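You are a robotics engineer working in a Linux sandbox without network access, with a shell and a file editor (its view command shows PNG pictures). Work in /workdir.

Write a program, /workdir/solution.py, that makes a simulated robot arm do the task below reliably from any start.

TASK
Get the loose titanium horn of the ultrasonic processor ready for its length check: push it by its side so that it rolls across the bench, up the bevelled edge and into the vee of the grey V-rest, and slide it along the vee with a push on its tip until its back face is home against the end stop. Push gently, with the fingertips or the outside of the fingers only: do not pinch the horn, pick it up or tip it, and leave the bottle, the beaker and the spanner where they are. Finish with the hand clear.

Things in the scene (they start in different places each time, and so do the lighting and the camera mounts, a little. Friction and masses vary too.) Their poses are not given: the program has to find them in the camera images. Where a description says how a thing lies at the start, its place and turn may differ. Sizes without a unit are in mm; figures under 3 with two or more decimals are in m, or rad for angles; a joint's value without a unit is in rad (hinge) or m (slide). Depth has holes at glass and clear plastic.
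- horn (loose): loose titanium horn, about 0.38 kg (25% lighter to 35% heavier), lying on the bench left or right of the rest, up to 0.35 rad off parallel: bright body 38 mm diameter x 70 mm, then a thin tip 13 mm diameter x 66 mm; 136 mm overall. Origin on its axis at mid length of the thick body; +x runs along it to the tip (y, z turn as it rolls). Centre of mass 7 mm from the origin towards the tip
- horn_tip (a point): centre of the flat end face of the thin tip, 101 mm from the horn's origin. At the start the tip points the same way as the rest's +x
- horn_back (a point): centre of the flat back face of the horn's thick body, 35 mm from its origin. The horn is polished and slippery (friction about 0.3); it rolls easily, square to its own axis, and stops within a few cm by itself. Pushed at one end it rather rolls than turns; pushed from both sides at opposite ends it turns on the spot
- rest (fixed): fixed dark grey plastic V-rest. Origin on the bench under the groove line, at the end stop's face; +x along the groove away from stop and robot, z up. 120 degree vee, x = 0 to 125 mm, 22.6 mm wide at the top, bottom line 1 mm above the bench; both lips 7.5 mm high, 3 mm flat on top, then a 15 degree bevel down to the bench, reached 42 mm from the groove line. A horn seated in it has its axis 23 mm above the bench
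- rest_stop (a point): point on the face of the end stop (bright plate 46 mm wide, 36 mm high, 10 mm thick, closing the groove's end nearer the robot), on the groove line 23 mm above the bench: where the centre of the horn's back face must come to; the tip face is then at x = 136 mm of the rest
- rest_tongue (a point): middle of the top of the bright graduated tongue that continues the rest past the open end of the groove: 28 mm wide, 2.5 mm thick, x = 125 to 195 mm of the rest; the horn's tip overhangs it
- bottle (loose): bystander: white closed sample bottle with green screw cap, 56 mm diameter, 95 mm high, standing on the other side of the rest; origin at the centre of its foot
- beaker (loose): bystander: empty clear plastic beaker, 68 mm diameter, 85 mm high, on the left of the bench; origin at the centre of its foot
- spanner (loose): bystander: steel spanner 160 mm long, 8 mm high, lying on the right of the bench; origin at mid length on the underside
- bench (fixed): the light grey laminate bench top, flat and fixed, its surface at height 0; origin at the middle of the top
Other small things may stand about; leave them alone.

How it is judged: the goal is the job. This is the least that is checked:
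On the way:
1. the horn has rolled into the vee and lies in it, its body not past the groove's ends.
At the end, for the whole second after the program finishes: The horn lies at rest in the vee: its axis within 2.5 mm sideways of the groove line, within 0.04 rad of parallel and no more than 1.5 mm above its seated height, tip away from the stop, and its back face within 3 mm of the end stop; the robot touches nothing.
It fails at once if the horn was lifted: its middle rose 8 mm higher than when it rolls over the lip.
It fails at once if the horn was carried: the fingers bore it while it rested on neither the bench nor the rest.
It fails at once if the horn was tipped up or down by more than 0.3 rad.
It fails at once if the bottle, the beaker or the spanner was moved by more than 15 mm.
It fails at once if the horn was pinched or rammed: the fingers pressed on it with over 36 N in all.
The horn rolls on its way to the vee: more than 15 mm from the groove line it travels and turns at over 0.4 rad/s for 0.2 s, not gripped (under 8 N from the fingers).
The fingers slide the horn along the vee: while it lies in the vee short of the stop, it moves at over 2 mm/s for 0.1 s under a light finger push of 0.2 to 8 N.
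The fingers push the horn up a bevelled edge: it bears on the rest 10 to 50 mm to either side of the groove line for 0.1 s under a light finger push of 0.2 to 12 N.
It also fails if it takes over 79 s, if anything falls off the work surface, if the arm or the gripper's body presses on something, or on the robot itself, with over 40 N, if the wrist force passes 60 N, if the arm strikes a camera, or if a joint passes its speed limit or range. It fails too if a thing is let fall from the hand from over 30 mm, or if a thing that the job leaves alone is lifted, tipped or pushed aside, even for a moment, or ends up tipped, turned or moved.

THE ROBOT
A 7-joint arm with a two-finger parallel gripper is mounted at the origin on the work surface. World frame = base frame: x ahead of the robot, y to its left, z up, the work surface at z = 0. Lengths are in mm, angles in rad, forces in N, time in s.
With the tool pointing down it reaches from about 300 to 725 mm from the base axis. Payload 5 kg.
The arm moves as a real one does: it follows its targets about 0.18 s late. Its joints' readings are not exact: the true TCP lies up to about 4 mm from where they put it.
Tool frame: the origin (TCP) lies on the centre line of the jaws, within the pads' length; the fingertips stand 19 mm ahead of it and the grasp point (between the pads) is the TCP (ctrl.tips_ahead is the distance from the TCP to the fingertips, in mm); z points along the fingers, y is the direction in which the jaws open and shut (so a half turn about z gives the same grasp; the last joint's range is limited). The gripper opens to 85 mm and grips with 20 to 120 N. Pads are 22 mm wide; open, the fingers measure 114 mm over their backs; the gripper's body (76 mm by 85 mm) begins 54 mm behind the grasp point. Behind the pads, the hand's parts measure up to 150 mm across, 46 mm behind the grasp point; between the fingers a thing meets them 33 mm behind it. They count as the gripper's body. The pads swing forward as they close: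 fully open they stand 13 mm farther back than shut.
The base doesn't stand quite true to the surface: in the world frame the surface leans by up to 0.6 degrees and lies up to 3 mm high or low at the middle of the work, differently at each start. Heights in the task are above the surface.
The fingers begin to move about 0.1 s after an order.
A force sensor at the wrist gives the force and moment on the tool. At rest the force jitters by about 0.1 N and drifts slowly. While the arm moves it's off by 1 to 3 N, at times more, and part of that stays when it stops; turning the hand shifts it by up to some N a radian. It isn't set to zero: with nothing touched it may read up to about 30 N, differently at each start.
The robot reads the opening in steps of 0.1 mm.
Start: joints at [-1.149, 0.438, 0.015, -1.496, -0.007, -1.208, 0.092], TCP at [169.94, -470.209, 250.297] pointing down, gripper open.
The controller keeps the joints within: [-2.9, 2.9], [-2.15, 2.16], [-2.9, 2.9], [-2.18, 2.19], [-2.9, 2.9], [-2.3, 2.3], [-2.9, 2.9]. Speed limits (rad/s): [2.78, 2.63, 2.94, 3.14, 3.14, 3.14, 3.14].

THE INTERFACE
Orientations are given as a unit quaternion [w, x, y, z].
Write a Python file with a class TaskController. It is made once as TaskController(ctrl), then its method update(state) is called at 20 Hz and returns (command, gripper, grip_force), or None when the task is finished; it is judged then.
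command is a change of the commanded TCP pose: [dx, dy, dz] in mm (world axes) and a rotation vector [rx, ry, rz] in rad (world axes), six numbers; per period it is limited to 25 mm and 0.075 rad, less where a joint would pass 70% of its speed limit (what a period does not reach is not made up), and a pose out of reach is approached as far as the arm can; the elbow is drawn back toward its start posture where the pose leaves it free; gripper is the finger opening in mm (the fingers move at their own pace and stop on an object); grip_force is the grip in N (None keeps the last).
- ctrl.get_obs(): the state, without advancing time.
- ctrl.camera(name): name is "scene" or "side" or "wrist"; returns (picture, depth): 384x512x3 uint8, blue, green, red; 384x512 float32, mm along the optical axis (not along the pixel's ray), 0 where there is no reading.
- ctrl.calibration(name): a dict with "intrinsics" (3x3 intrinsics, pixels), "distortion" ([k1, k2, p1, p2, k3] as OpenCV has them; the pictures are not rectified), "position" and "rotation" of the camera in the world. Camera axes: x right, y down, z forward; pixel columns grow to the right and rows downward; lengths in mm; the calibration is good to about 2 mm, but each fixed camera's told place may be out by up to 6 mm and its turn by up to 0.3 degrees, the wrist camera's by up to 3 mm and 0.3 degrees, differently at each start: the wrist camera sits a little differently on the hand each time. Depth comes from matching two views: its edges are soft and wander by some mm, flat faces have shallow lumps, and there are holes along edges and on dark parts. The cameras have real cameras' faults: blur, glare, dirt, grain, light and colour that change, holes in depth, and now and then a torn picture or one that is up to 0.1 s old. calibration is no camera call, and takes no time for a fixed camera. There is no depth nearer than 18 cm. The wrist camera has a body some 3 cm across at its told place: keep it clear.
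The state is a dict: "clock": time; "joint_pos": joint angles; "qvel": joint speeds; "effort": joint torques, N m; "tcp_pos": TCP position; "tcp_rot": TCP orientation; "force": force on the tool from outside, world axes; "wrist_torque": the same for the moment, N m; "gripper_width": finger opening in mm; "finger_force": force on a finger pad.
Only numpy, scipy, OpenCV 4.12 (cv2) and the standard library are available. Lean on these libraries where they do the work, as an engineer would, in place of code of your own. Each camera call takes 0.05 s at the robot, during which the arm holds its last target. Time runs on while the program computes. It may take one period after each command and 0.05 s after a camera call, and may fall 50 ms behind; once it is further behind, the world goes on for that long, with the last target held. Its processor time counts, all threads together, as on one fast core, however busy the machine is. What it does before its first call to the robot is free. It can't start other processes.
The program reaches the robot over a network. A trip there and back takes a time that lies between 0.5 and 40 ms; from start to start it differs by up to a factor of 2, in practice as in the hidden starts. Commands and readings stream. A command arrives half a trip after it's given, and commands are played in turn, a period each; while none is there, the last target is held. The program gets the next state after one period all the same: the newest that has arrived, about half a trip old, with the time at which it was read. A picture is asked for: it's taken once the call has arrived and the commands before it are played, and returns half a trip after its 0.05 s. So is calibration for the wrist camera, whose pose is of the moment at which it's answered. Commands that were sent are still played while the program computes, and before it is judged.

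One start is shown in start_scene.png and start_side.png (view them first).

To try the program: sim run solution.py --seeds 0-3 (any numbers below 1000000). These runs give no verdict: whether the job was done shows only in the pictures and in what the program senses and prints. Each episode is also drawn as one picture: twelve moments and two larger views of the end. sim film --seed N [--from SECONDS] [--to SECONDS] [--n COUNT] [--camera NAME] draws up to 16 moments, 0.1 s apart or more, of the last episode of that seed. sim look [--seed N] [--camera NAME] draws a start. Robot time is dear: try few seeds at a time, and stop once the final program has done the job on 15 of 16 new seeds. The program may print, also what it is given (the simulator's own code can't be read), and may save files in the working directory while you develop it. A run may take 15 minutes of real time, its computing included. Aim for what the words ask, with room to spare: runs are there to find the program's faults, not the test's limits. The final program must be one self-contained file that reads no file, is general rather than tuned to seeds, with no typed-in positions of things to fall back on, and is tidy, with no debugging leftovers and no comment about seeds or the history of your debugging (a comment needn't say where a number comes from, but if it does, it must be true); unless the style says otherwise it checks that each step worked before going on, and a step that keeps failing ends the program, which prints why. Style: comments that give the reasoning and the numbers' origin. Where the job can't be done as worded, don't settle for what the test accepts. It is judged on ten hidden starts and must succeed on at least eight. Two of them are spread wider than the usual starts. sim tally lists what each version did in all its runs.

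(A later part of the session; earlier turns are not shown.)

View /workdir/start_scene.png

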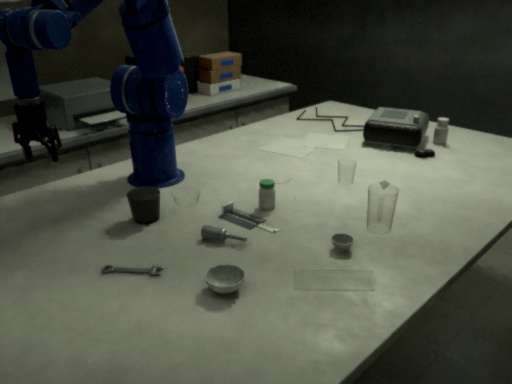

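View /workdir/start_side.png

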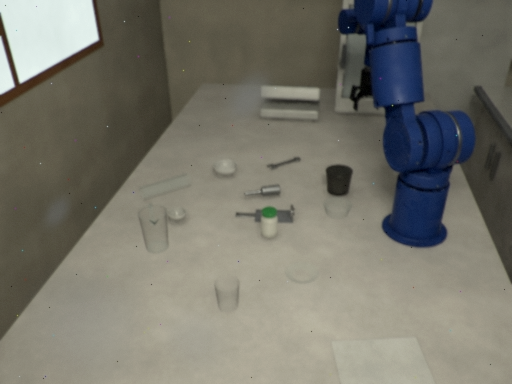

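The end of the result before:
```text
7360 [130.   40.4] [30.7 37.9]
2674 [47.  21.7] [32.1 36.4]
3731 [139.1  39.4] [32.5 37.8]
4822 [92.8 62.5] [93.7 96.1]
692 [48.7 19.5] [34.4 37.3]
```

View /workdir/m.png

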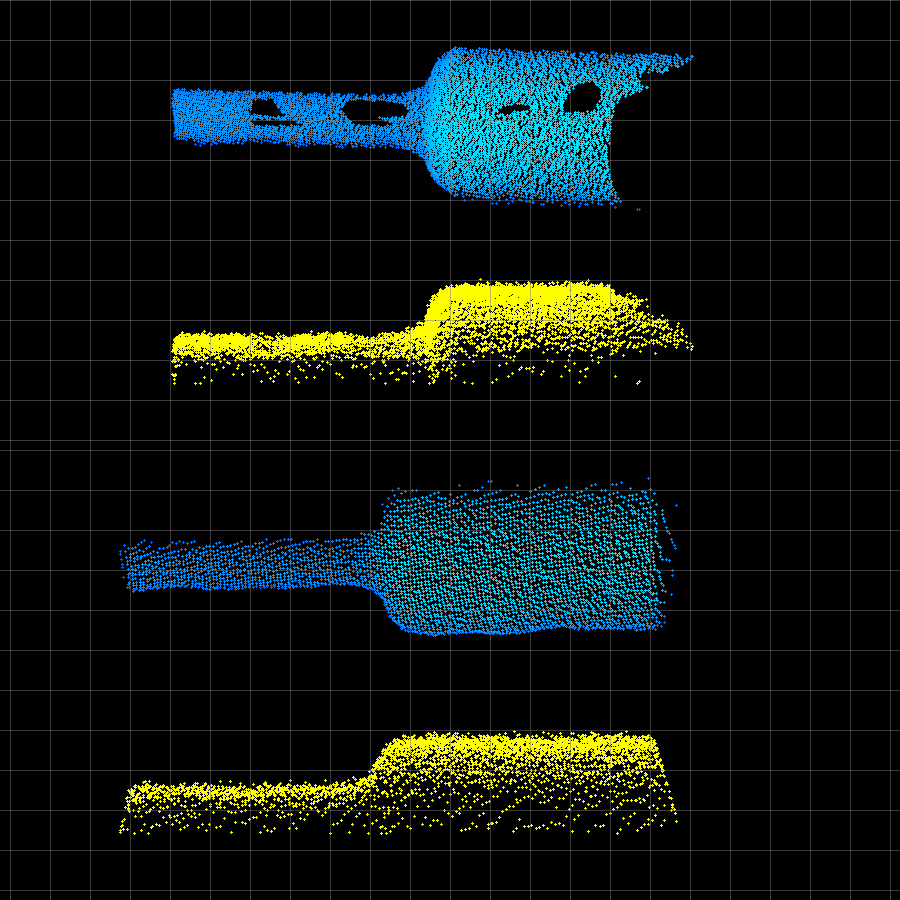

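```bash
cd /workdir; cat > solution.py <<'E'
"""Roll the titanium horn into the V-rest and slide it home against the end stop.

The wrist camera's depth picture gives the rest and the horn: their known shapes
are fitted to it. After every push the hand rises and measures both again, and
the next push is chosen from what it sees:

  turn    two fingertips push the body from both sides at opposite ends
  shift   a push along the axis, if rolling would miss the groove's length
  roll    the fingers' flat edges push the body across the bench into the vee
  slide   the shut fingers push the tip until the stop is felt

Lengths are in mm, angles in rad, forces in N. Heights are above the bench.
"""
from collections import namedtuple

import cv2
import numpy as np
from scipy import ndimage
from scipy.optimize import least_squares
from scipy.spatial.transform import Rotation

PERIOD = 0.05
LAST_START = 66.0       # s; no push with its check takes over 12 s, and 79 s are allowed

# Shapes, from the task's description.
BODY_R, BODY_HALF, TIP_R, TIP_X = 19.0, 35.0, 6.5, 101.0
CENTRE_OF_MASS = 7.0
SEATED_Z = 23.0
GROOVE_LENGTH = 125.0
STOP_WIDTH, STOP_HEIGHT, STOP_THICKNESS = 46.0, 36.0, 10.0
SECTION_Y, SECTION_Z = (0.0, 11.3, 14.3, 42.0), (1.0, 7.5, 7.5, 0.0)   # vee, lip, bevel
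PAD_HALF = 11.0         # half the pads' width: from the TCP to the fingers' flat edges
FINGER_THICKNESS = 14.5  # (114 over the backs - 85 opening) / 2
SHOULDER_R = 5.0        # rounding of the body's front end, seen in the depth pictures

# The body lies within the groove's ends with its middle at x = 35 to 90. The window
# keeps 10 mm from the open end, and 12 mm from the stop, which it must not catch on.
LANDING_X, LANDING_WINDOW = 62.0, (47.0, 80.0)
MAX_SKEW = 0.09         # the body's ends then reach the lip within 6 mm of each other
MAX_STEER = 0.05        # skew given on purpose, to land nearer to LANDING_X

# Fingertips midway between the spanner's top (8; the lips are lower) and the horn's
# axis (19), which leaves 5 mm either way for the camera's error.
PUSH_HEIGHT = 13.5
HOVER_HEIGHT = 60.0     # clears the horn on the lip (45.5) and the stop (36)
STANDOFF = 11.0         # gap to the horn on the way down: twice the camera's error
TURN_OPENING = 58.0     # 10 mm free each side; the pads' corners meet the body at +-24.5
ROLL_OPENING = 28.0     # two contacts about 35 mm apart keep the body square
BLOCKED_FORCE = 9.0     # pushes need under 3 N, and the moving sensor is off by up to 3 N
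HOME_FORCE = 3.0        # rise over the sliding force that shows the stop

Pose = namedtuple("Pose", "x y z yaw")


class StepFailed(Exception):
    """The job cannot go on; the message says why."""


def wrap(angle):
    return (angle + np.pi) % (2 * np.pi) - np.pi


def heading(yaw):
    return np.array([np.cos(yaw), np.sin(yaw)])


def from_quat(q):
    return Rotation.from_quat(np.roll(q, -1))


def to_local(pose, points):
    """Levelled points (N x 3) in the frame of a pose."""
    return (points - pose[:3]) @ Rotation.from_euler("z", pose[3]).as_matrix()


def place(pose, x, y=0.0):
    """World xy of a point given in the frame of a pose."""
    return np.array(pose[:2]) + x * heading(pose.yaw) + y * heading(pose.yaw + np.pi / 2)


def relative(pose, frame):
    return Pose(*to_local(frame, np.array(pose[:3])), wrap(pose.yaw - frame.yaw))


# ------------------------------------------------------------------ shapes

def corner_distance(*beyond):
    """Signed distance to a box, from how far a point lies beyond each pair of faces."""
    beyond = np.stack(beyond)
    return np.linalg.norm(np.maximum(beyond, 0), axis=0) + np.minimum(beyond.max(axis=0), 0)


def horn_distance(points):
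    x, radius = points[:, 0], np.hypot(points[:, 1], points[:, 2])
    body = corner_distance(x - BODY_HALF + SHOULDER_R, radius - BODY_R + SHOULDER_R) - SHOULDER_R
    body = corner_distance(body, -BODY_HALF - x)
    return np.minimum(body, corner_distance(np.abs(x - TIP_X / 2) - TIP_X / 2, radius - TIP_R))


def rest_distance(points):
    """Signed distance to the rest with its stop and tongue, and to the bench around it."""
    x, y, z = points[:, 0], np.abs(points[:, 1]), points[:, 2]
    block = corner_distance(np.abs(x - GROOVE_LENGTH / 2) - GROOVE_LENGTH / 2,
                            z - np.interp(y, SECTION_Y, SECTION_Z))
    stop = corner_distance(np.abs(x + STOP_THICKNESS / 2) - STOP_THICKNESS / 2,
                           y - STOP_WIDTH / 2, z - STOP_HEIGHT)
    tongue = corner_distance(np.abs(x - 160) - 35, y - 14, z - 2.5)
    return np.minimum.reduce([block, stop, tongue, z])


def thin(points, count):
    return points[::max(1, len(points) // count)]


def fit_shape(distance, points, guess):
    """The pose near the guess that lays the shape's surface through the points."""
    fit = least_squares(lambda pose: distance(to_local(pose, points)), guess,
                        x_scale=[1, 1, 1, 0.02], loss="soft_l1", f_scale=0.7,
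                        ftol=1e-5, max_nfev=30)
    return Pose(*fit.x)


def fits(distances, least_points):
    """Whether enough points were seen, and 80 % of them lie within 2 mm of the shape."""
    return len(distances) >= least_points and np.mean(np.abs(distances) < 2.0) > 0.8


# -------------------------------------------------------------- perception

class View:
    """One wrist depth picture as points: world x, y and height above the bench."""

    def __init__(self, depth, calibration):
        # Pixels on a depth step blend near and far and lie on nothing: drop them. Over
        # 3 pixels a smooth top face spans a few mm, the outline of the horn 15 or more.
        kernel = np.ones((3, 3), np.uint8)
        span = cv2.dilate(depth, kernel) - cv2.erode(np.where(depth > 0, depth, np.inf), kernel)
        rows, columns = np.nonzero((depth > 0) & (span < 8.0))
        if len(rows) < depth.size // 10:
            raise StepFailed("the wrist camera gives next to no depth")
        pixels = np.column_stack([columns, rows]).astype(float)
        rays = cv2.undistortPoints(pixels[:, None], calibration["intrinsics"],
                                   calibration["distortion"])[:, 0]
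        points = np.column_stack([rays, np.ones(len(rays))]) * depth[rows, columns, None]
        points = from_quat(calibration["rotation"]).apply(points) + calibration["position"]
        self.plane = self.fit_bench(thin(points, 5000))
        points[:, 2] -= self.bench_z(points[:, :2])
        self.points = points
        self.raised = points[points[:, 2] > 12.0]    # above the lips and the spanner

    @staticmethod
    def fit_bench(points):
        """The bench fills most of the picture: narrow down on it from the median height."""
        terms = np.column_stack([points[:, :2], np.ones(len(points))])
        plane = np.array([0.0, 0.0, np.median(points[:, 2])])
        for band in (6.0, 3.0, 1.5, 1.5):
            near = np.abs(points[:, 2] - terms @ plane) < band
            plane = np.linalg.lstsq(terms[near], points[near, 2], rcond=None)[0]
        return plane

    def bench_z(self, xy):
        return xy @ self.plane[:2] + self.plane[2]

    @staticmethod
    def clusters(points):
        """Groups of points seen from above, each with its middle, long axis and extents."""
        if not len(points):
            return
        cells = tuple(((points[:, :2] - points[:, :2].min(axis=0)) // 2).astype(int).T)
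        grid = np.zeros((cells[0].max() + 1, cells[1].max() + 1), bool)
        grid[cells] = True
        # Growing by two 2 mm cells bridges the depth holes that glare leaves.
        labels = ndimage.label(ndimage.binary_dilation(grid, iterations=2))[0][cells]
        for label in np.flatnonzero(np.bincount(labels) >= 60):
            group = points[labels == label]
            middle = group[:, :2].mean(axis=0)
            axes = np.linalg.eigh(np.cov(group[:, :2].T))[1][:, ::-1]
            low, high = np.percentile((group[:, :2] - middle) @ axes, [1, 99], axis=0)
            yield group, middle, axes[:, 0], high - low

    def find_rest(self):
        """Look for the top of the stop plate, with the vee on its side away from the robot."""
        band = self.raised[self.raised[:, 2] > STOP_HEIGHT - 6]
        for group, middle, axis, (length, width) in self.clusters(band):
            if 30 < length < 56 and width < 18 and group[:, 2].max() < STOP_HEIGHT + 8:
                along = np.array([axis[1], -axis[0]])
                along *= np.sign(along @ middle)
                origin = middle + along * STOP_THICKNESS / 2
                rest = self.fit_rest(Pose(*origin, 0.0, np.arctan2(along[1], along[0])))
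                if rest:
                    return rest
        return None

    def fit_rest(self, rest, horn=None):
        """Refine a pose of the rest; None unless the stop and the vee are really there."""
        points = self.points[np.linalg.norm(self.points[:, :2] - place(rest, 60), axis=1) < 100]
        if horn:
            points = points[horn_distance(to_local(horn, points)) > 3.0]
        for _ in range(2):
            x, y, z = to_local(rest, points).T
            stop = points[(x > -18) & (x < 8) & (np.abs(y) < 32) & (z > 12)]
            block = points[(x > 0) & (x < 140) & (np.abs(y) < 45) & (z < 12)]
            if len(stop) < 40 or len(block) < 500:
                return None
            rest = fit_shape(rest_distance, np.vstack([thin(stop, 500), thin(block, 2500)]), rest)
        if abs(rest.z) < 2.0 and all(fits(rest_distance(to_local(rest, part)), 40)
                                     for part in (stop, block)):
            return rest._replace(z=0.0)
        return None

    def find_horn(self, rest=None):
        """Look for a long low thing of the horn's shape; its lower end is the tip."""
        points = self.raised
        if rest:    # leave out the stop, which the horn may be touching
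            x, y, _ = to_local(rest, points).T
            points = points[(x > 3) | (x < -22) | (np.abs(y) > 32)]
        for group, middle, axis, (length, width) in self.clusters(points):
            top = np.percentile(group[:, 2], 95)
            if not (90 < length < 150 and 22 < width < 50 and 32 < top < 50):
                continue
            origin = group[group[:, 2] > top - 7, :2].mean(axis=0)
            axis = axis * np.sign((middle - origin) @ axis)
            guess = Pose(*origin, top - BODY_R, np.arctan2(axis[1], axis[0]))
            horn = fit_shape(horn_distance, thin(group, 2000), guess)
            # Both ends must be in view, or the place along the axis is a guess.
            local = to_local(horn, group)
            back, front = np.percentile(local[:, 0], [0.5, 99.5])
            if fits(horn_distance(local), 400) and back < 8 - BODY_HALF and front > TIP_X - 25:
                return horn
        return None

    def bystanders(self, rest, horn):
        """Raised points that belong to neither the rest nor the horn."""
        apart = np.minimum(rest_distance(to_local(rest, self.raised)),
                           horn_distance(to_local(horn, self.raised)))
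        return self.raised[apart > 8.0]


# --------------------------------------------------------------------- arm

def pointing_down(yaw, lean=0.0):
    """Tool orientation with its x (the camera's side) at yaw, fingers leaning that way."""
    return Rotation.from_euler("ZYX", [yaw, -lean, np.pi])


def pad_retreat(opening):
    """How far the pads stand back: a parabola through the 13 mm given for 85 mm open.

    Touching the bench with the jaws 60 mm open showed about 5 mm; this gives 6.5."""
    return 13.0 * (opening / 85.0) ** 2


class Arm:
    """Motions as generators that yield one command a period."""

    def __init__(self, state):
        self.state = state
        self.opening = 0.0
        self.position = np.array(state["tcp_pos"], float)     # the commanded pose
        self.rotation = from_quat(state["tcp_rot"])

    def command(self, position, rotation):
        step = np.r_[position - self.position, (rotation * self.rotation.inv()).as_rotvec()]
        self.position, self.rotation = position, rotation
        return step

    def wait(self, seconds):
        """Hold still; returns the wrist force at the end, to serve as its zero."""
        forces = []
        for _ in range(round(seconds / PERIOD)):
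            yield np.zeros(6)
            forces.append(self.state["force"])
        return np.mean(forces[-3:], axis=0)

    def move(self, position, rotation=None, speed=250.0, turn_rate=0.9, zero=None):
        """Straight move with a soft start and end, guarded if a force zero is given.

        The speeds are means. Their peaks, 1.5 times as high, stay within the limits
        of 500 mm/s and 1.5 rad/s, so no part of a command is lost."""
        start, start_rotation = self.position, self.rotation
        turn = np.zeros(3) if rotation is None else (rotation * start_rotation.inv()).as_rotvec()
        duration = max(np.linalg.norm(position - start) / speed,
                       np.linalg.norm(turn) / turn_rate, 0.25)
        for t in np.linspace(0, 1, int(np.ceil(duration / PERIOD)) + 1)[1:]:
            share = t * t * (3 - 2 * t)
            yield self.command(start + share * (position - start),
                               Rotation.from_rotvec(share * turn) * start_rotation)
            if zero is not None and np.linalg.norm(self.state["force"] - zero) > BLOCKED_FORCE:
                return False
        return True

    def settle(self):
        """Let the arm, 0.18 s late, arrive; returns the force zero.

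        Joint friction leaves it up to 3 mm off. If it is further off, part of a command
        was cut near the limit of reach: take up the true pose and go the rest."""
        position, rotation = self.position, self.rotation
        for _ in range(3):
            zero = yield from self.wait(0.5)
            reached = from_quat(self.state["tcp_rot"])
            if (np.linalg.norm(self.state["tcp_pos"] - position) < 4.5
                    and (reached * rotation.inv()).magnitude() < 0.02):
                return zero
            self.position, self.rotation = np.array(self.state["tcp_pos"], float), reached
            yield from self.move(position, rotation, speed=60.0, turn_rate=0.3)
        raise StepFailed(f"the arm does not reach {position.round()}")

    def push(self, target, speed, zero, limit):
        """Steady push towards the target; returns whether the force against it hit the limit."""
        start = self.position
        length = np.linalg.norm(target - start)
        direction = (target - start) / length
        for share in np.linspace(0, 1, int(np.ceil(length / speed / PERIOD)) + 1)[1:]:
            yield self.command(start + share * (target - start), self.rotation)
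            if (zero - self.state["force"]) @ direction > limit:
                return True
        return False


# -------------------------------------------------------------------- task

class TaskController:
    def __init__(self, ctrl):
        self.ctrl = ctrl
        self.arm = Arm(ctrl.get_obs())
        self.view = self.rest = self.horn = None
        self.script = self.run()

    def update(self, state):
        self.arm.state = state
        command = next(self.script, None)
        return None if command is None else (command, self.arm.opening, 20.0)

    def say(self, text):
        print(f"{self.arm.state['clock']:5.1f} s  {text}")

    def run(self):
        try:
            yield from self.survey()
            yield from self.bring_home()
            self.say("done: the horn lies in the vee against the stop, the hand is clear")
        except StepFailed as reason:
            self.say(f"stopped: {reason}")

    def bring_home(self):
        """Measure, choose a push, make it; each measurement checks the push before it."""
        tries = {}
        while True:
            yield from self.measure()
            horn = relative(self.horn, self.rest)
            self.say(f"horn in the rest's frame: x {horn.x:.1f}, y {horn.y:.1f}, "
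                     f"z {horn.z:.1f}, yaw {horn.yaw:.3f}")
            step = self.choose_step(horn)
            if step is None:
                return
            name = step.__name__
            tries[name] = tries.get(name, 0) + 1
            if tries[name] > 3:
                raise StepFailed(f"'{name}' has not worked in three tries")
            if self.arm.state["clock"] > LAST_START:
                raise StepFailed(f"no time is left for '{name}'")
            self.say(name)
            yield from step

    def choose_step(self, horn):
        """The next push for a horn pose in the rest's frame; None when it is home."""
        if abs(horn.y) < 2.5 and abs(horn.yaw) < 0.04 and abs(horn.z - SEATED_Z) < 1.5:
            gap = horn.x - BODY_HALF
            return None if gap < 1.5 else self.slide(gap)    # half of the 3 mm allowed
        if abs(horn.y) < SECTION_Y[-1]:     # left on the bevel or on a lip
            return self.roll(horn, skew=0.0)

        # The horn rolls square to its axis, so its skew decides where it meets the groove.
        def lands_well(skew, margin=0.0):
            x = horn.x + horn.y * np.tan(skew)
            return LANDING_WINDOW[0] + margin < x < LANDING_WINDOW[1] - margin

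        if abs(horn.yaw) < MAX_SKEW and lands_well(horn.yaw):
            return self.roll(horn, skew=horn.yaw)
        skew = np.clip(np.arctan((LANDING_X - horn.x) / horn.y), -MAX_STEER, MAX_STEER)
        if lands_well(skew, margin=4.0):    # the margin is for a turn that is 0.02 rad off
            return self.turn(skew - horn.yaw)
        if abs(horn.yaw) > MAX_STEER:
            return self.turn(-horn.yaw)
        return self.shift(LANDING_X - horn.x - horn.y * np.tan(horn.yaw))

    # ---- looking

    def snap(self):
        _, depth = self.ctrl.camera("wrist")
        self.view = View(depth, self.ctrl.calibration("wrist"))

    def look_at(self, xy, yaw, distance):
        """Put the camera straight above a point, with that point clear of the fingers.

        By the calibration the camera sits at (78, -25, -122) in the tool frame, turned
        0.31 rad towards the fingers. They hide the picture's lower third, and a lean of
        0.18 rad makes the middle of the free part look straight down."""
        rotation = pointing_down(yaw, lean=0.18)
        yield from self.arm.move(np.r_[xy, distance] - rotation.apply([78, -25, -122]), rotation)
        yield from self.arm.settle()

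    def survey(self):
        """Scan the bench within the arm's reach until the rest and the horn are both seen.

        From 560 mm a picture covers about 590 x 300 mm; neighbours overlap by more than
        the size of either thing."""
        for xy in ((560, -130), (560, 130), (660, 130), (660, -130), (450, -130), (450, 130),
                   (520, 330), (520, -330)):
            yield from self.look_at(xy, 0.0, 560.0)
            self.snap()
            self.rest = self.view.find_rest() or self.rest
            self.horn = self.view.find_horn(self.rest) or self.horn
            if self.rest and self.horn:
                return
        raise StepFailed(f"the {'horn' if self.rest else 'rest'} was not found")

    def measure(self):
        """Fit the rest and the horn in one picture, so that the camera's error cancels.

        From 420 mm the picture reaches from behind the stop to beyond the horn's tip.
        If the fit fails, another place changes the glare and widens the view."""
        expected = relative(self.horn, self.rest)
        middle = (min(-STOP_THICKNESS, expected.x - BODY_HALF)
                  + max(GROOVE_LENGTH, expected.x + TIP_X)) / 2
        for distance, aside in ((420.0, 0.0), (470.0, 50.0), (540.0, -50.0)):
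            yield from self.look_at(place(self.rest, middle, expected.y / 2 + aside),
                                    self.rest.yaw, distance)
            for _ in range(2):
                self.snap()
                horn = self.view.find_horn(self.rest)
                rest = horn and self.view.fit_rest(self.rest, horn)
                if rest:
                    self.rest, self.horn = rest, horn
                    return
        raise StepFailed("the horn and the rest can no longer be made out")

    # ---- getting to the horn and away from it

    def tcp_at(self, xy, height=PUSH_HEIGHT):
        """TCP position that puts the fingertips at this height above the bench."""
        ahead = self.ctrl.tips_ahead - pad_retreat(self.arm.opening)
        return np.r_[xy, self.view.bench_z(xy) + height + ahead]

    def check_room(self, start, end, yaw):
        """Refuse a push on which the hand would meet something that must be left alone."""
        others = self.view.bystanders(self.rest, self.horn)
        for xy in np.linspace(start, end, 8):
            x, y, z = np.abs(to_local(Pose(*xy, PUSH_HEIGHT, yaw), others)).T
            at_fingers = (x < PAD_HALF + 4) & (y < self.arm.opening / 2 + FINGER_THICKNESS + 4)
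            # The hand is up to 76 x 150 mm, from 46 + 19 mm above the fingertips.
            at_body = (x < 38) & (y < 75) & (z > 60)
            if np.count_nonzero(at_fingers | at_body) > 30:
                raise StepFailed(f"something is in the hand's way near {xy.round()}")

    def set_down(self, start, end, yaw, opening):
        """Lower the fingers at the start of a push; returns the force zero."""
        self.arm.opening = opening
        self.check_room(start, end, yaw)
        # A half turn gives the same fingers: take the yaw that turns the last joint least.
        if heading(yaw) @ start < 0:
            yaw += np.pi
        yield from self.arm.move(self.tcp_at(start, HOVER_HEIGHT), pointing_down(yaw))
        zero = yield from self.arm.settle()
        if abs(self.arm.state["gripper_width"] - opening) > 3.0:
            raise StepFailed("the fingers do not take the opening ordered")
        if not (yield from self.arm.move(self.tcp_at(start), speed=55.0, zero=zero)):
            yield from self.lift()
            raise StepFailed("the fingers met something on the way down")
        return (yield from self.arm.wait(0.35))

    def lift(self, back=(0.0, 0.0)):
        """Step back from the horn, so as not to drag it up, and rise clear of it."""
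        xy = self.arm.position[:2] + back
        yield from self.arm.move(np.r_[xy, self.arm.position[2]], speed=30.0)
        yield from self.arm.move(self.tcp_at(xy, HOVER_HEIGHT + 20), speed=120.0)

    # ---- the pushes

    def turn(self, angle):
        """Turn the horn on the spot by twisting the open hand astride its body.

        The jaws stay 20 mm wider than the body. Only two diagonally opposite fingertip
        corners touch it, once the twist has brought them one radius from its axis."""
        arm, sense = self.arm, np.sign(angle)
        corner = np.hypot(TURN_OPENING / 2, PAD_HALF)
        play = np.arccos(BODY_R / corner) - np.arcsin(PAD_HALF / corner)
        middle = place(self.horn, -SHOULDER_R / 2)      # of the body's straight part
        zero = yield from self.set_down(middle, middle, self.horn.yaw, TURN_OPENING)
        start = arm.rotation

        def twist(by, rate, zero=None):
            return arm.move(arm.position, Rotation.from_euler("z", by) * start,
                            turn_rate=rate, zero=zero)

        if (yield from twist(angle + sense * play, 0.45, zero)):
            yield from arm.wait(0.3)
        yield from twist(angle + sense * play / 3, 0.9)
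        yield from self.lift()
        self.horn = self.horn._replace(yaw=self.horn.yaw + angle)

    def shift(self, distance):
        """Slide the horn along its axis on the bench, by its back face or by its tip."""
        sense = np.sign(distance)
        contact = -BODY_HALF - PAD_HALF if sense > 0 else TIP_X + PAD_HALF
        start = place(self.horn, contact - sense * STANDOFF)
        end = place(self.horn, contact + distance)
        zero = yield from self.set_down(start, end, self.horn.yaw, 0.0)
        if not (yield from self.arm.push(self.tcp_at(end), 20.0, zero, BLOCKED_FORCE)):
            yield from self.arm.wait(0.25)
        yield from self.lift(-6.0 * sense * heading(self.horn.yaw))
        self.horn = Pose(*place(self.horn, distance), self.horn.z, self.horn.yaw)

    def roll(self, horn, skew):
        """Roll the horn over the bench and up the bevel until it drops into the vee.

        It drops once its axis is within 11 mm of the groove line and would climb out
        11 mm beyond it. The push ends 3 mm short of the line, so that the fingers leave
        the seated horn alone and an error of 8 mm does no harm."""
        side = np.sign(horn.y)
        reach = BODY_R + PAD_HALF

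        def behind(y):
            """TCP xy that touches the horn at its centre of mass when its axis is at y."""
            x = horn.x + CENTRE_OF_MASS + (horn.y - y - side * reach) * np.tan(skew)
            return place(self.rest, x, y + side * reach)

        yaw = self.rest.yaw + skew - side * np.pi / 2
        overhang = BODY_HALF * abs(np.sin(horn.yaw - skew))
        start, end = behind(horn.y + side * (STANDOFF + overhang)), behind(side * 3.0)
        zero = yield from self.set_down(start, end, yaw, ROLL_OPENING)
        # Meet the horn slowly, lest it run ahead, and take the bevel slowly too.
        legs = [(horn.y - side * 5.0, 20.0), (side * 50.0, 45.0)] if abs(horn.y) > 60 else []
        for y, speed in legs + [(side * 3.0, 22.0)]:
            if (yield from self.arm.push(self.tcp_at(behind(y)), speed, zero, BLOCKED_FORCE)):
                self.say("the push met resistance and was broken off")
                break
        else:
            yield from self.arm.wait(0.4)
        yield from self.lift(-6.0 * heading(yaw))
        self.horn = Pose(*place(self.rest, horn.x + horn.y * np.tan(skew)), SEATED_Z, self.rest.yaw)

    def slide(self, gap):
        """Push the tip along the groove until the back face is felt to meet the stop.

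        The arm is stiff (about 10 N/mm) and late, so within 7 mm of where the stop is
        expected, more than the camera's error, it creeps at 3 mm/s."""
        arm = self.arm

        def at_gap(left):
            return place(self.rest, BODY_HALF + TIP_X + PAD_HALF + left)

        zero = yield from self.set_down(at_gap(gap + STANDOFF), at_gap(0.0), self.rest.yaw, 0.0)
        felt = yield from arm.push(self.tcp_at(at_gap(7.0)), 15.0, zero, BLOCKED_FORCE)
        if not felt:
            # A new zero takes out the sliding force and what the sensor has drifted.
            zero = yield from arm.wait(0.2)
            felt = yield from arm.push(self.tcp_at(at_gap(-8.0)), 3.0, zero, HOME_FORCE)
        if not felt:
            self.say("the stop was not felt")
        yield from self.lift(6.0 * heading(self.rest.yaw))
        self.horn = Pose(*place(self.rest, BODY_HALF), SEATED_Z, self.rest.yaw)
E
cat > off.py <<'E'
import pickle,glob,time,numpy as np, solution as S
for f in sorted(glob.glob('data/[pq]*.pkl')):
    D=pickle.load(open(f,'rb')); D=D[0] if isinstance(D,tuple) else D
    for s in D:
        if s['n']!='wrist': continue
        t=time.process_time()
        try: v=S.View(s['d'],s['cal'])
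        except S.StepFailed: continue
        r=v.find_rest(); h=v.find_horn(r)
        print(f,r and np.round(r,3),h and np.round(h,3),round(time.process_time()-t,2))
E
OMP_NUM_THREADS=1 python3 off.py
```

```text
data/p0.pkl [ 4.10875e+02 -1.24943e+02  0.00000e+00  5.10000e-02] None 0.05
data/p0.pkl None None 0.03
data/p0.pkl None None 0.02
data/p1.pkl [ 4.95888e+02 -1.15744e+02  0.00000e+00 -2.45000e-01] None 0.04
data/p1.pkl [ 4.96061e+02 -1.15484e+02  0.00000e+00 -2.54000e-01] None 0.04
data/p1.pkl None None 0.02
data/p2.pkl [ 4.7076e+02 -3.1605e+01  0.0000e+00  2.6800e-01] None 0.04
data/p2.pkl None None 0.02
data/p2.pkl [ 4.7023e+02 -3.2391e+01  0.0000e+00  2.6400e-01] None 0.04
data/p3.pkl [ 4.45864e+02  9.63870e+01  0.00000e+00 -2.95000e-01] [ 4.79349e+02 -2.39660e+01  1.90080e+01 -1.34000e-01] 0.05
data/p3.pkl [ 4.45695e+02  9.56100e+01  0.00000e+00 -2.94000e-01] None 0.05
data/p3.pkl None [ 4.79379e+02 -2.51790e+01  1.89470e+01 -1.35000e-01] 0.03
data/p4.pkl [ 4.93775e+02  4.31900e+00  0.00000e+00 -2.56000e-01] [ 5.33304e+02 -1.46972e+02  1.87940e+01 -4.82000e-01] 0.05
data/p4.pkl [ 4.93607e+02  3.71400e+00  0.00000e+00 -2.57000e-01] None 0.04
data/p4.pkl [ 4.93795e+02  3.66400e+00  0.00000e+00 -2.57000e-01] None 0.04
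data/p5.pkl [ 5.36391e+02 -7.99550e+01  0.00000e+00 -1.32000e-01] None 0.04
data/p5.pkl [ 5.36506e+02 -8.03970e+01  0.00000e+00 -1.38000e-01] None 0.04
data/p5.pkl None None 0.02
data/q6.pkl None None 0.03
data/q6.pkl [ 4.65271e+02  1.49874e+02  0.00000e+00 -1.63000e-01] None 0.05
data/q6.pkl None None 0.02
data/q7.pkl None None 0.02
data/q7.pkl [4.30246e+02 8.84770e+01 0.00000e+00 1.68000e-01] [4.84297e+02 2.30687e+02 1.85280e+01 7.40000e-02] 0.04
data/q7.pkl None None 0.02
data/q8.pkl [ 4.91912e+02 -5.67370e+01  0.00000e+00 -7.10000e-02] None 0.04
data/q8.pkl [ 4.90734e+02 -6.14440e+01  0.00000e+00 -7.60000e-02] None 0.04
data/q8.pkl None None 0.02
```

```bash
cd /workdir; cat > tail.py <<'E'

import pickle as _p
class TaskController(TaskController):
    def __init__(s,c):
        super().__init__(c); s.D=[]; s.L=[]; s.M=[]
        cam=c.camera
        class P:
            tips_ahead=c.tips_ahead
            def camera(_,n):
                im,d=c.camera(n); s.D.append(dict(n=n,im=im,d=d,st=s.arm.state)); return im,d
            def calibration(_,n):
                k=c.calibration(n); s.D[-1]['cal']=k; return k
        s.ctrl=P()
    def say(s,t):
        super().say(t); s.M.append((s.arm.state['clock'],t,s.rest and tuple(s.rest),s.horn and tuple(s.horn)))
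    def update(s,st):
        s.L.append(np.r_[st['clock'],s.arm.position,st['tcp_pos'],st['force'],st['finger_force'],st['joint_pos']])
        r=super().update(st)
        if r is None:
            n='data/r_%d_%d.pkl'%(s.rest.x,s.rest.y) if s.rest else 'data/r_none.pkl'
            print(n,'rest yaw',s.rest and round(s.rest.yaw,2),'snaps',len(s.D),'max|q|',np.abs(np.array(s.L)[:,11:]).max(0).round(1))
            _p.dump((s.D,np.array(s.L),s.M),open(n,'wb'))
        return r
E
cat solution.py tail.py > dev.py; sim run dev.py --seeds 0-1
```

```text
seed 0: ran (33.52 s, 0.12 s of it while the program computed)
  peaks (forces smoothed over 0.04 s; joint_speed as a share of its limit): {'wrist_N': 5.67, 'joint_speed': 0.48}
  printed:
      4.1 s  horn in the rest's frame: x 65.0, y -105.6, z 19.0, yaw 0.151
      4.1 s  turn
     11.3 s  horn in the rest's frame: x 66.0, y -110.4, z 18.9, yaw 0.046
     11.3 s  roll
     22.8 s  horn in the rest's frame: x 60.6, y -0.5, z 22.9, yaw 0.000
     22.8 s  slide
     32.1 s  horn in the rest's frame: x 36.0, y -0.7, z 23.0, yaw -0.000
     32.1 s  done: the horn lies in the vee against the stop, the hand is clear
    data/r_445_95.pkl rest yaw -0.29 snaps 5 max|q| [1.1 1.  0.4 1.9 0.1 1.5 1.3]
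seed 1: ran (29.35 s, 0.17 s of it while the program computed)
  peaks (forces smoothed over 0.04 s; joint_speed as a share of its limit): {'wrist_N': 6.3, 'joint_speed': 0.43}
  printed:
      3.8 s  horn in the rest's frame: x 67.2, y -178.3, z 18.7, yaw -0.066
      3.8 s  roll
     16.8 s  horn in the rest's frame: x 78.6, y 0.2, z 22.6, yaw 0.002
     16.8 s  slide
     27.9 s  horn in the rest's frame: x 35.0, y -0.0, z 22.6, yaw -0.002
     27.9 s  done: the horn lies in the vee against the stop, the hand is clear
    data/r_470_-32.pkl rest yaw 0.27 snaps 4 max|q| [1.1 1.  0.4 1.7 0.2 1.5 1.4]
seed 0 drawn, picture: /workdir/pics/film_12_0.png
seed 1 drawn, picture: /workdir/pics/film_12_1.png
2 run
```

View /workdir/pics/film_12_0.png

```bash
cd /workdir; cat > plot.py <<'E'
import pickle,sys,numpy as np,cv2,solution as S
out=[]
for f in sys.argv[1:]:
    D,L,M=pickle.load(open(f,'rb')); rest=S.Pose(*M[-1][2]); Rz=S.Rotation.from_euler('z',rest.yaw).as_matrix()
    F=(L[:,7:10]-np.median(L[:,7:10],0))@Rz; P=S.to_local(rest,L[:,4:7])
    im=np.full((330,1800,3),255,'u1'); T=L[:,0]*1800/max(36,L[-1,0])
    for k in range(-8,9,2): im[165-k*18]=200 if k else 100
    for k,c in enumerate([(0,0,255),(0,160,0),(255,0,0)]): cv2.polylines(im,[np.c_[T,165-F[:,k]*18].astype('i4')],0,c)
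    cv2.polylines(im,[np.c_[T,329-P[:,2]].astype('i4')],0,(0,0,0)); cv2.polylines(im,[np.c_[T,165-P[:,1]*.9].astype('i4')],0,(200,0,200))
    cv2.putText(im,f,(5,15),0,.5,(0,0,0))
    out.append(im)
cv2.imwrite('m.png',np.vstack(out))
cv2.imwrite('m2.png',np.vstack([np.hstack([d['im'] for d in pickle.load(open(f,'rb'))[0][-4:]]) for f in sys.argv[1:]]))
E
python3 plot.py data/r_*
```

View /workdir/m.png

View /workdir/m2.png

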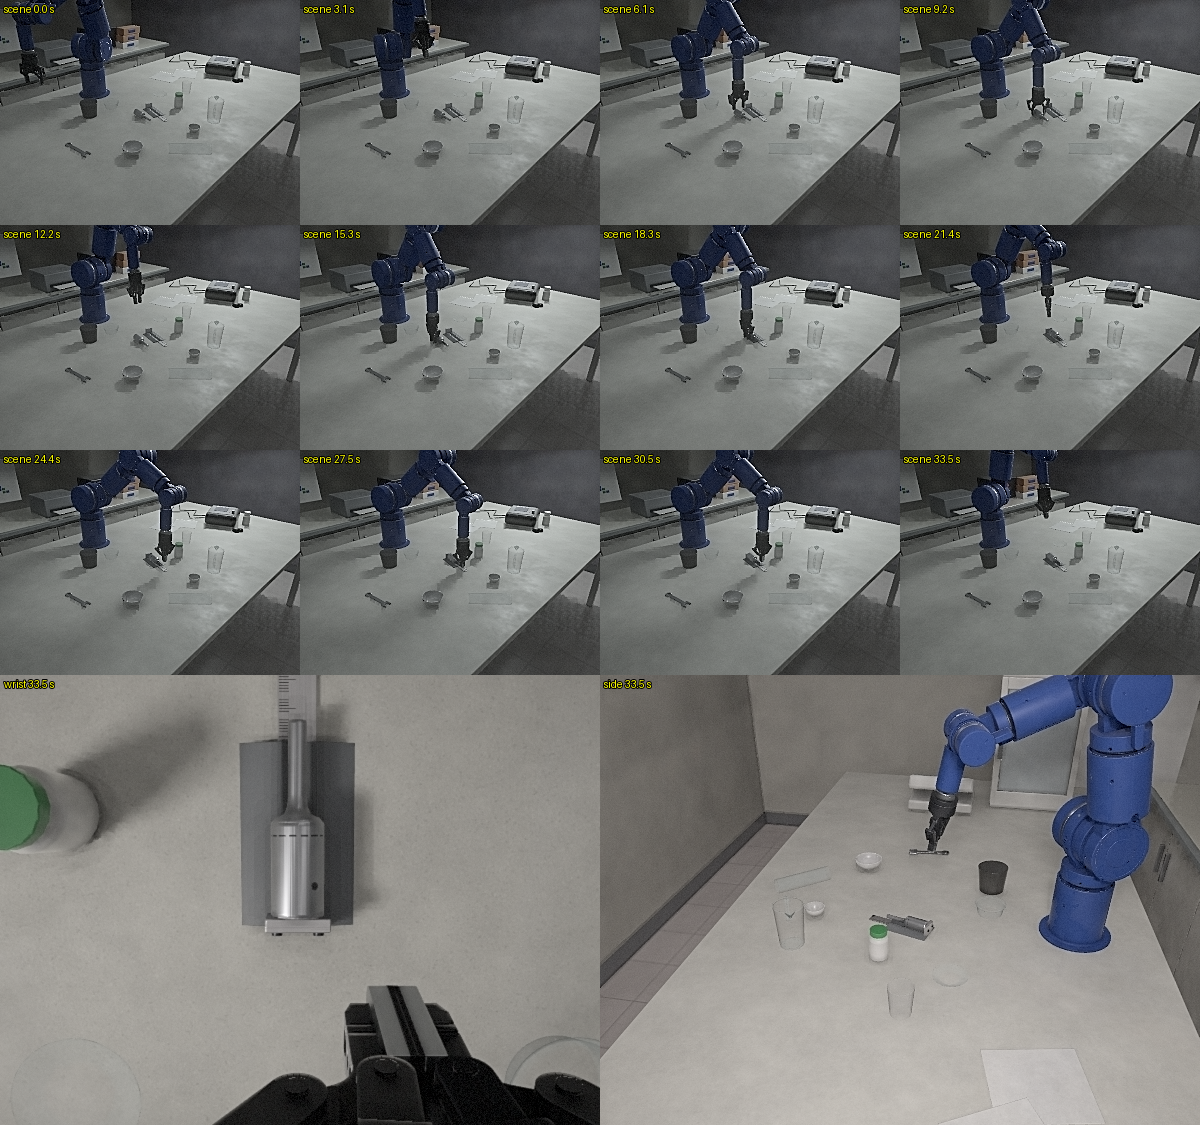

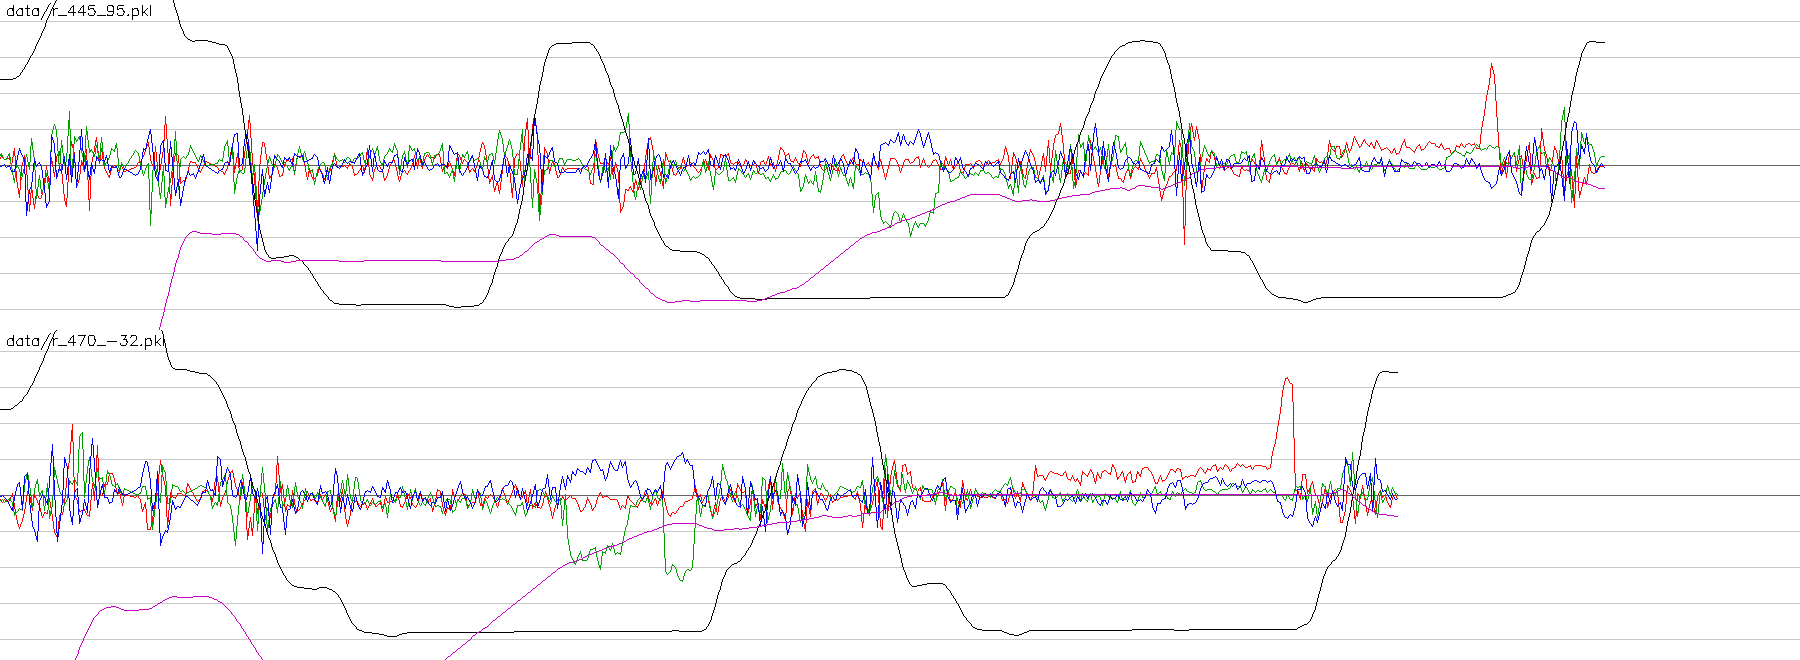

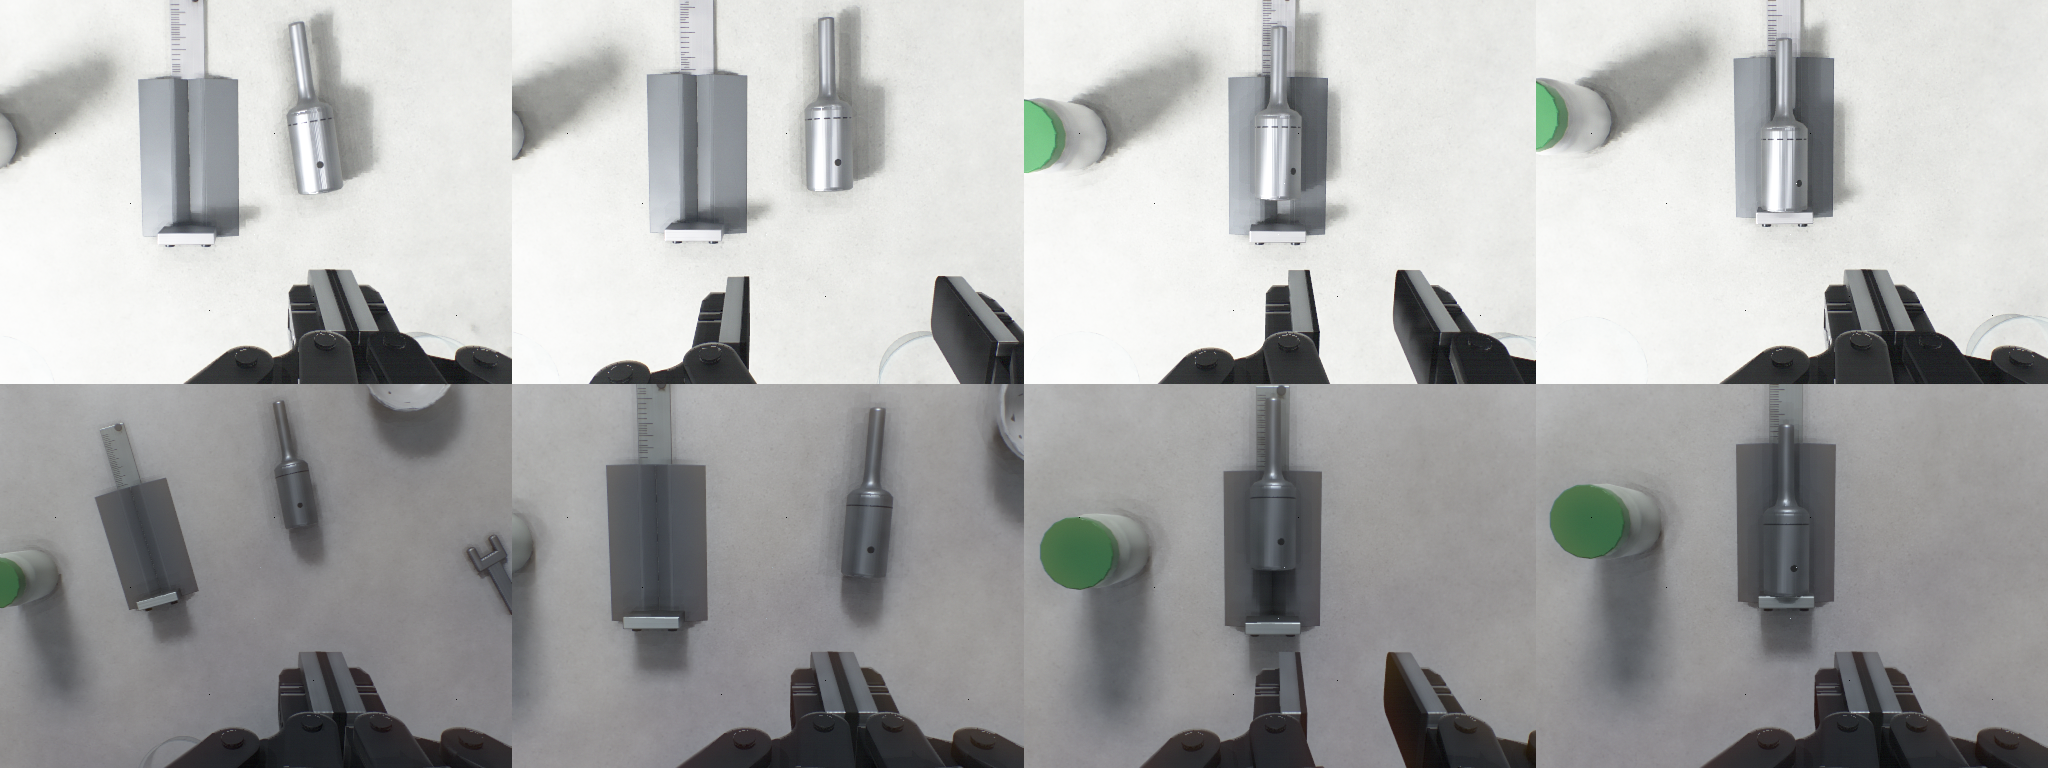

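```bash
cd /workdir; python3 -c "
import pickle,numpy as np
np.set_printoptions(suppress=True,precision=1,linewidth=170)
D,L,M=pickle.load(open('data/r_470_-32.pkl','rb'))
for a,b in((6.3,8.6),(18.6,21)):
  for r in L[(L[:,0]>a)&(L[:,0]<b)][::2]: print(r[0].round(2),r[3].round(1),r[4:7]-r[1:4])
"; sim film --seed 1 --from 8 --to 14 --n 12 --camera wrist
```

```text
6.31 71.6 [ 0.5 -0.  -1.8]
6.41 68.3 [ 1.5 -0.9  3. ]
6.51 62.4 [ 0.9 -0.8  9.2]
6.61 54.9 [-1.1  0.  14.4]
6.71 46.8 [ 1.1 -0.6 20.2]
6.81 38.9 [ 2. -1. 22.]
6.91 32.1 [ 1.1 -0.7 18.3]
7.01 27.4 [-0.2 -0.2 12.6]
7.11 25.6 [-0.7 -0.1  6.8]
7.21 25.6 [-0.6 -0.1  2.6]
7.31 25.6 [-0.3 -0.3  1.1]
7.41 25.6 [-0.1 -0.3  0.5]
7.51 25.6 [-0.1 -1.1 -0.2]
7.61 25.6 [-0.  -2.7 -0.9]
7.71 25.6 [-0.5 -3.5 -2.2]
7.81 25.7 [-1.5 -4.2 -3.6]
7.91 25.7 [-1.6 -5.3 -2.9]
8.01 25.7 [-0.9 -6.6 -1. ]
8.11 25.7 [-0.2 -6.5  0.3]
8.21 25.7 [ 0.3 -5.4  0.5]
8.31 25.7 [ 0.6 -4.4  0.4]
8.41 25.8 [ 1.2 -6.5  0.2]
8.51 25.8 [ 1.6 -8.4  0.2]
18.65 72.7 [0.7 0.2 3.1]
18.75 68.0 [1.  2.1 8. ]
18.85 61.2 [ 0.2  2.  14.1]
18.95 53.3 [ 0.2  0.  17.6]
19.05 45.2 [ 1.6 -0.7 18.4]
19.15 37.7 [ 2.3 -0.4 17.4]
19.25 31.8 [ 1.  -0.2 14.2]
19.35 28.5 [ 0.1 -0.2  9.8]
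19.45 28.0 [-0.1 -0.3  4.8]
19.55 28.0 [-0.2 -0.4  1.7]
19.65 28.0 [-0.1 -0.3  0.9]
19.75 28.0 [-0.1 -0.3  0.9]
19.85 28.0 [1.2 0.1 0.9]
19.95 28.0 [2.8 0.5 0.9]
20.05 28.0 [ 3.2  0.5 -0.1]
20.15 28.1 [ 1.8  0.4 -2.1]
20.25 28.1 [ 0.8  0.3 -4. ]
20.35 28.1 [ 0.6  0.4 -4.3]
20.45 28.1 [ 1.6  0.4 -2.4]
20.55 28.1 [ 2.6  0.4 -0.4]
20.65 28.2 [2.9 0.4 0.5]
20.75 28.2 [3.1 0.5 0.5]
20.85 28.2 [3.  0.5 0.4]
20.95 28.2 [3.  0.5 0.4]
picture: /workdir/pics/part_0_1.png
```

View /workdir/pics/part_0_1.png

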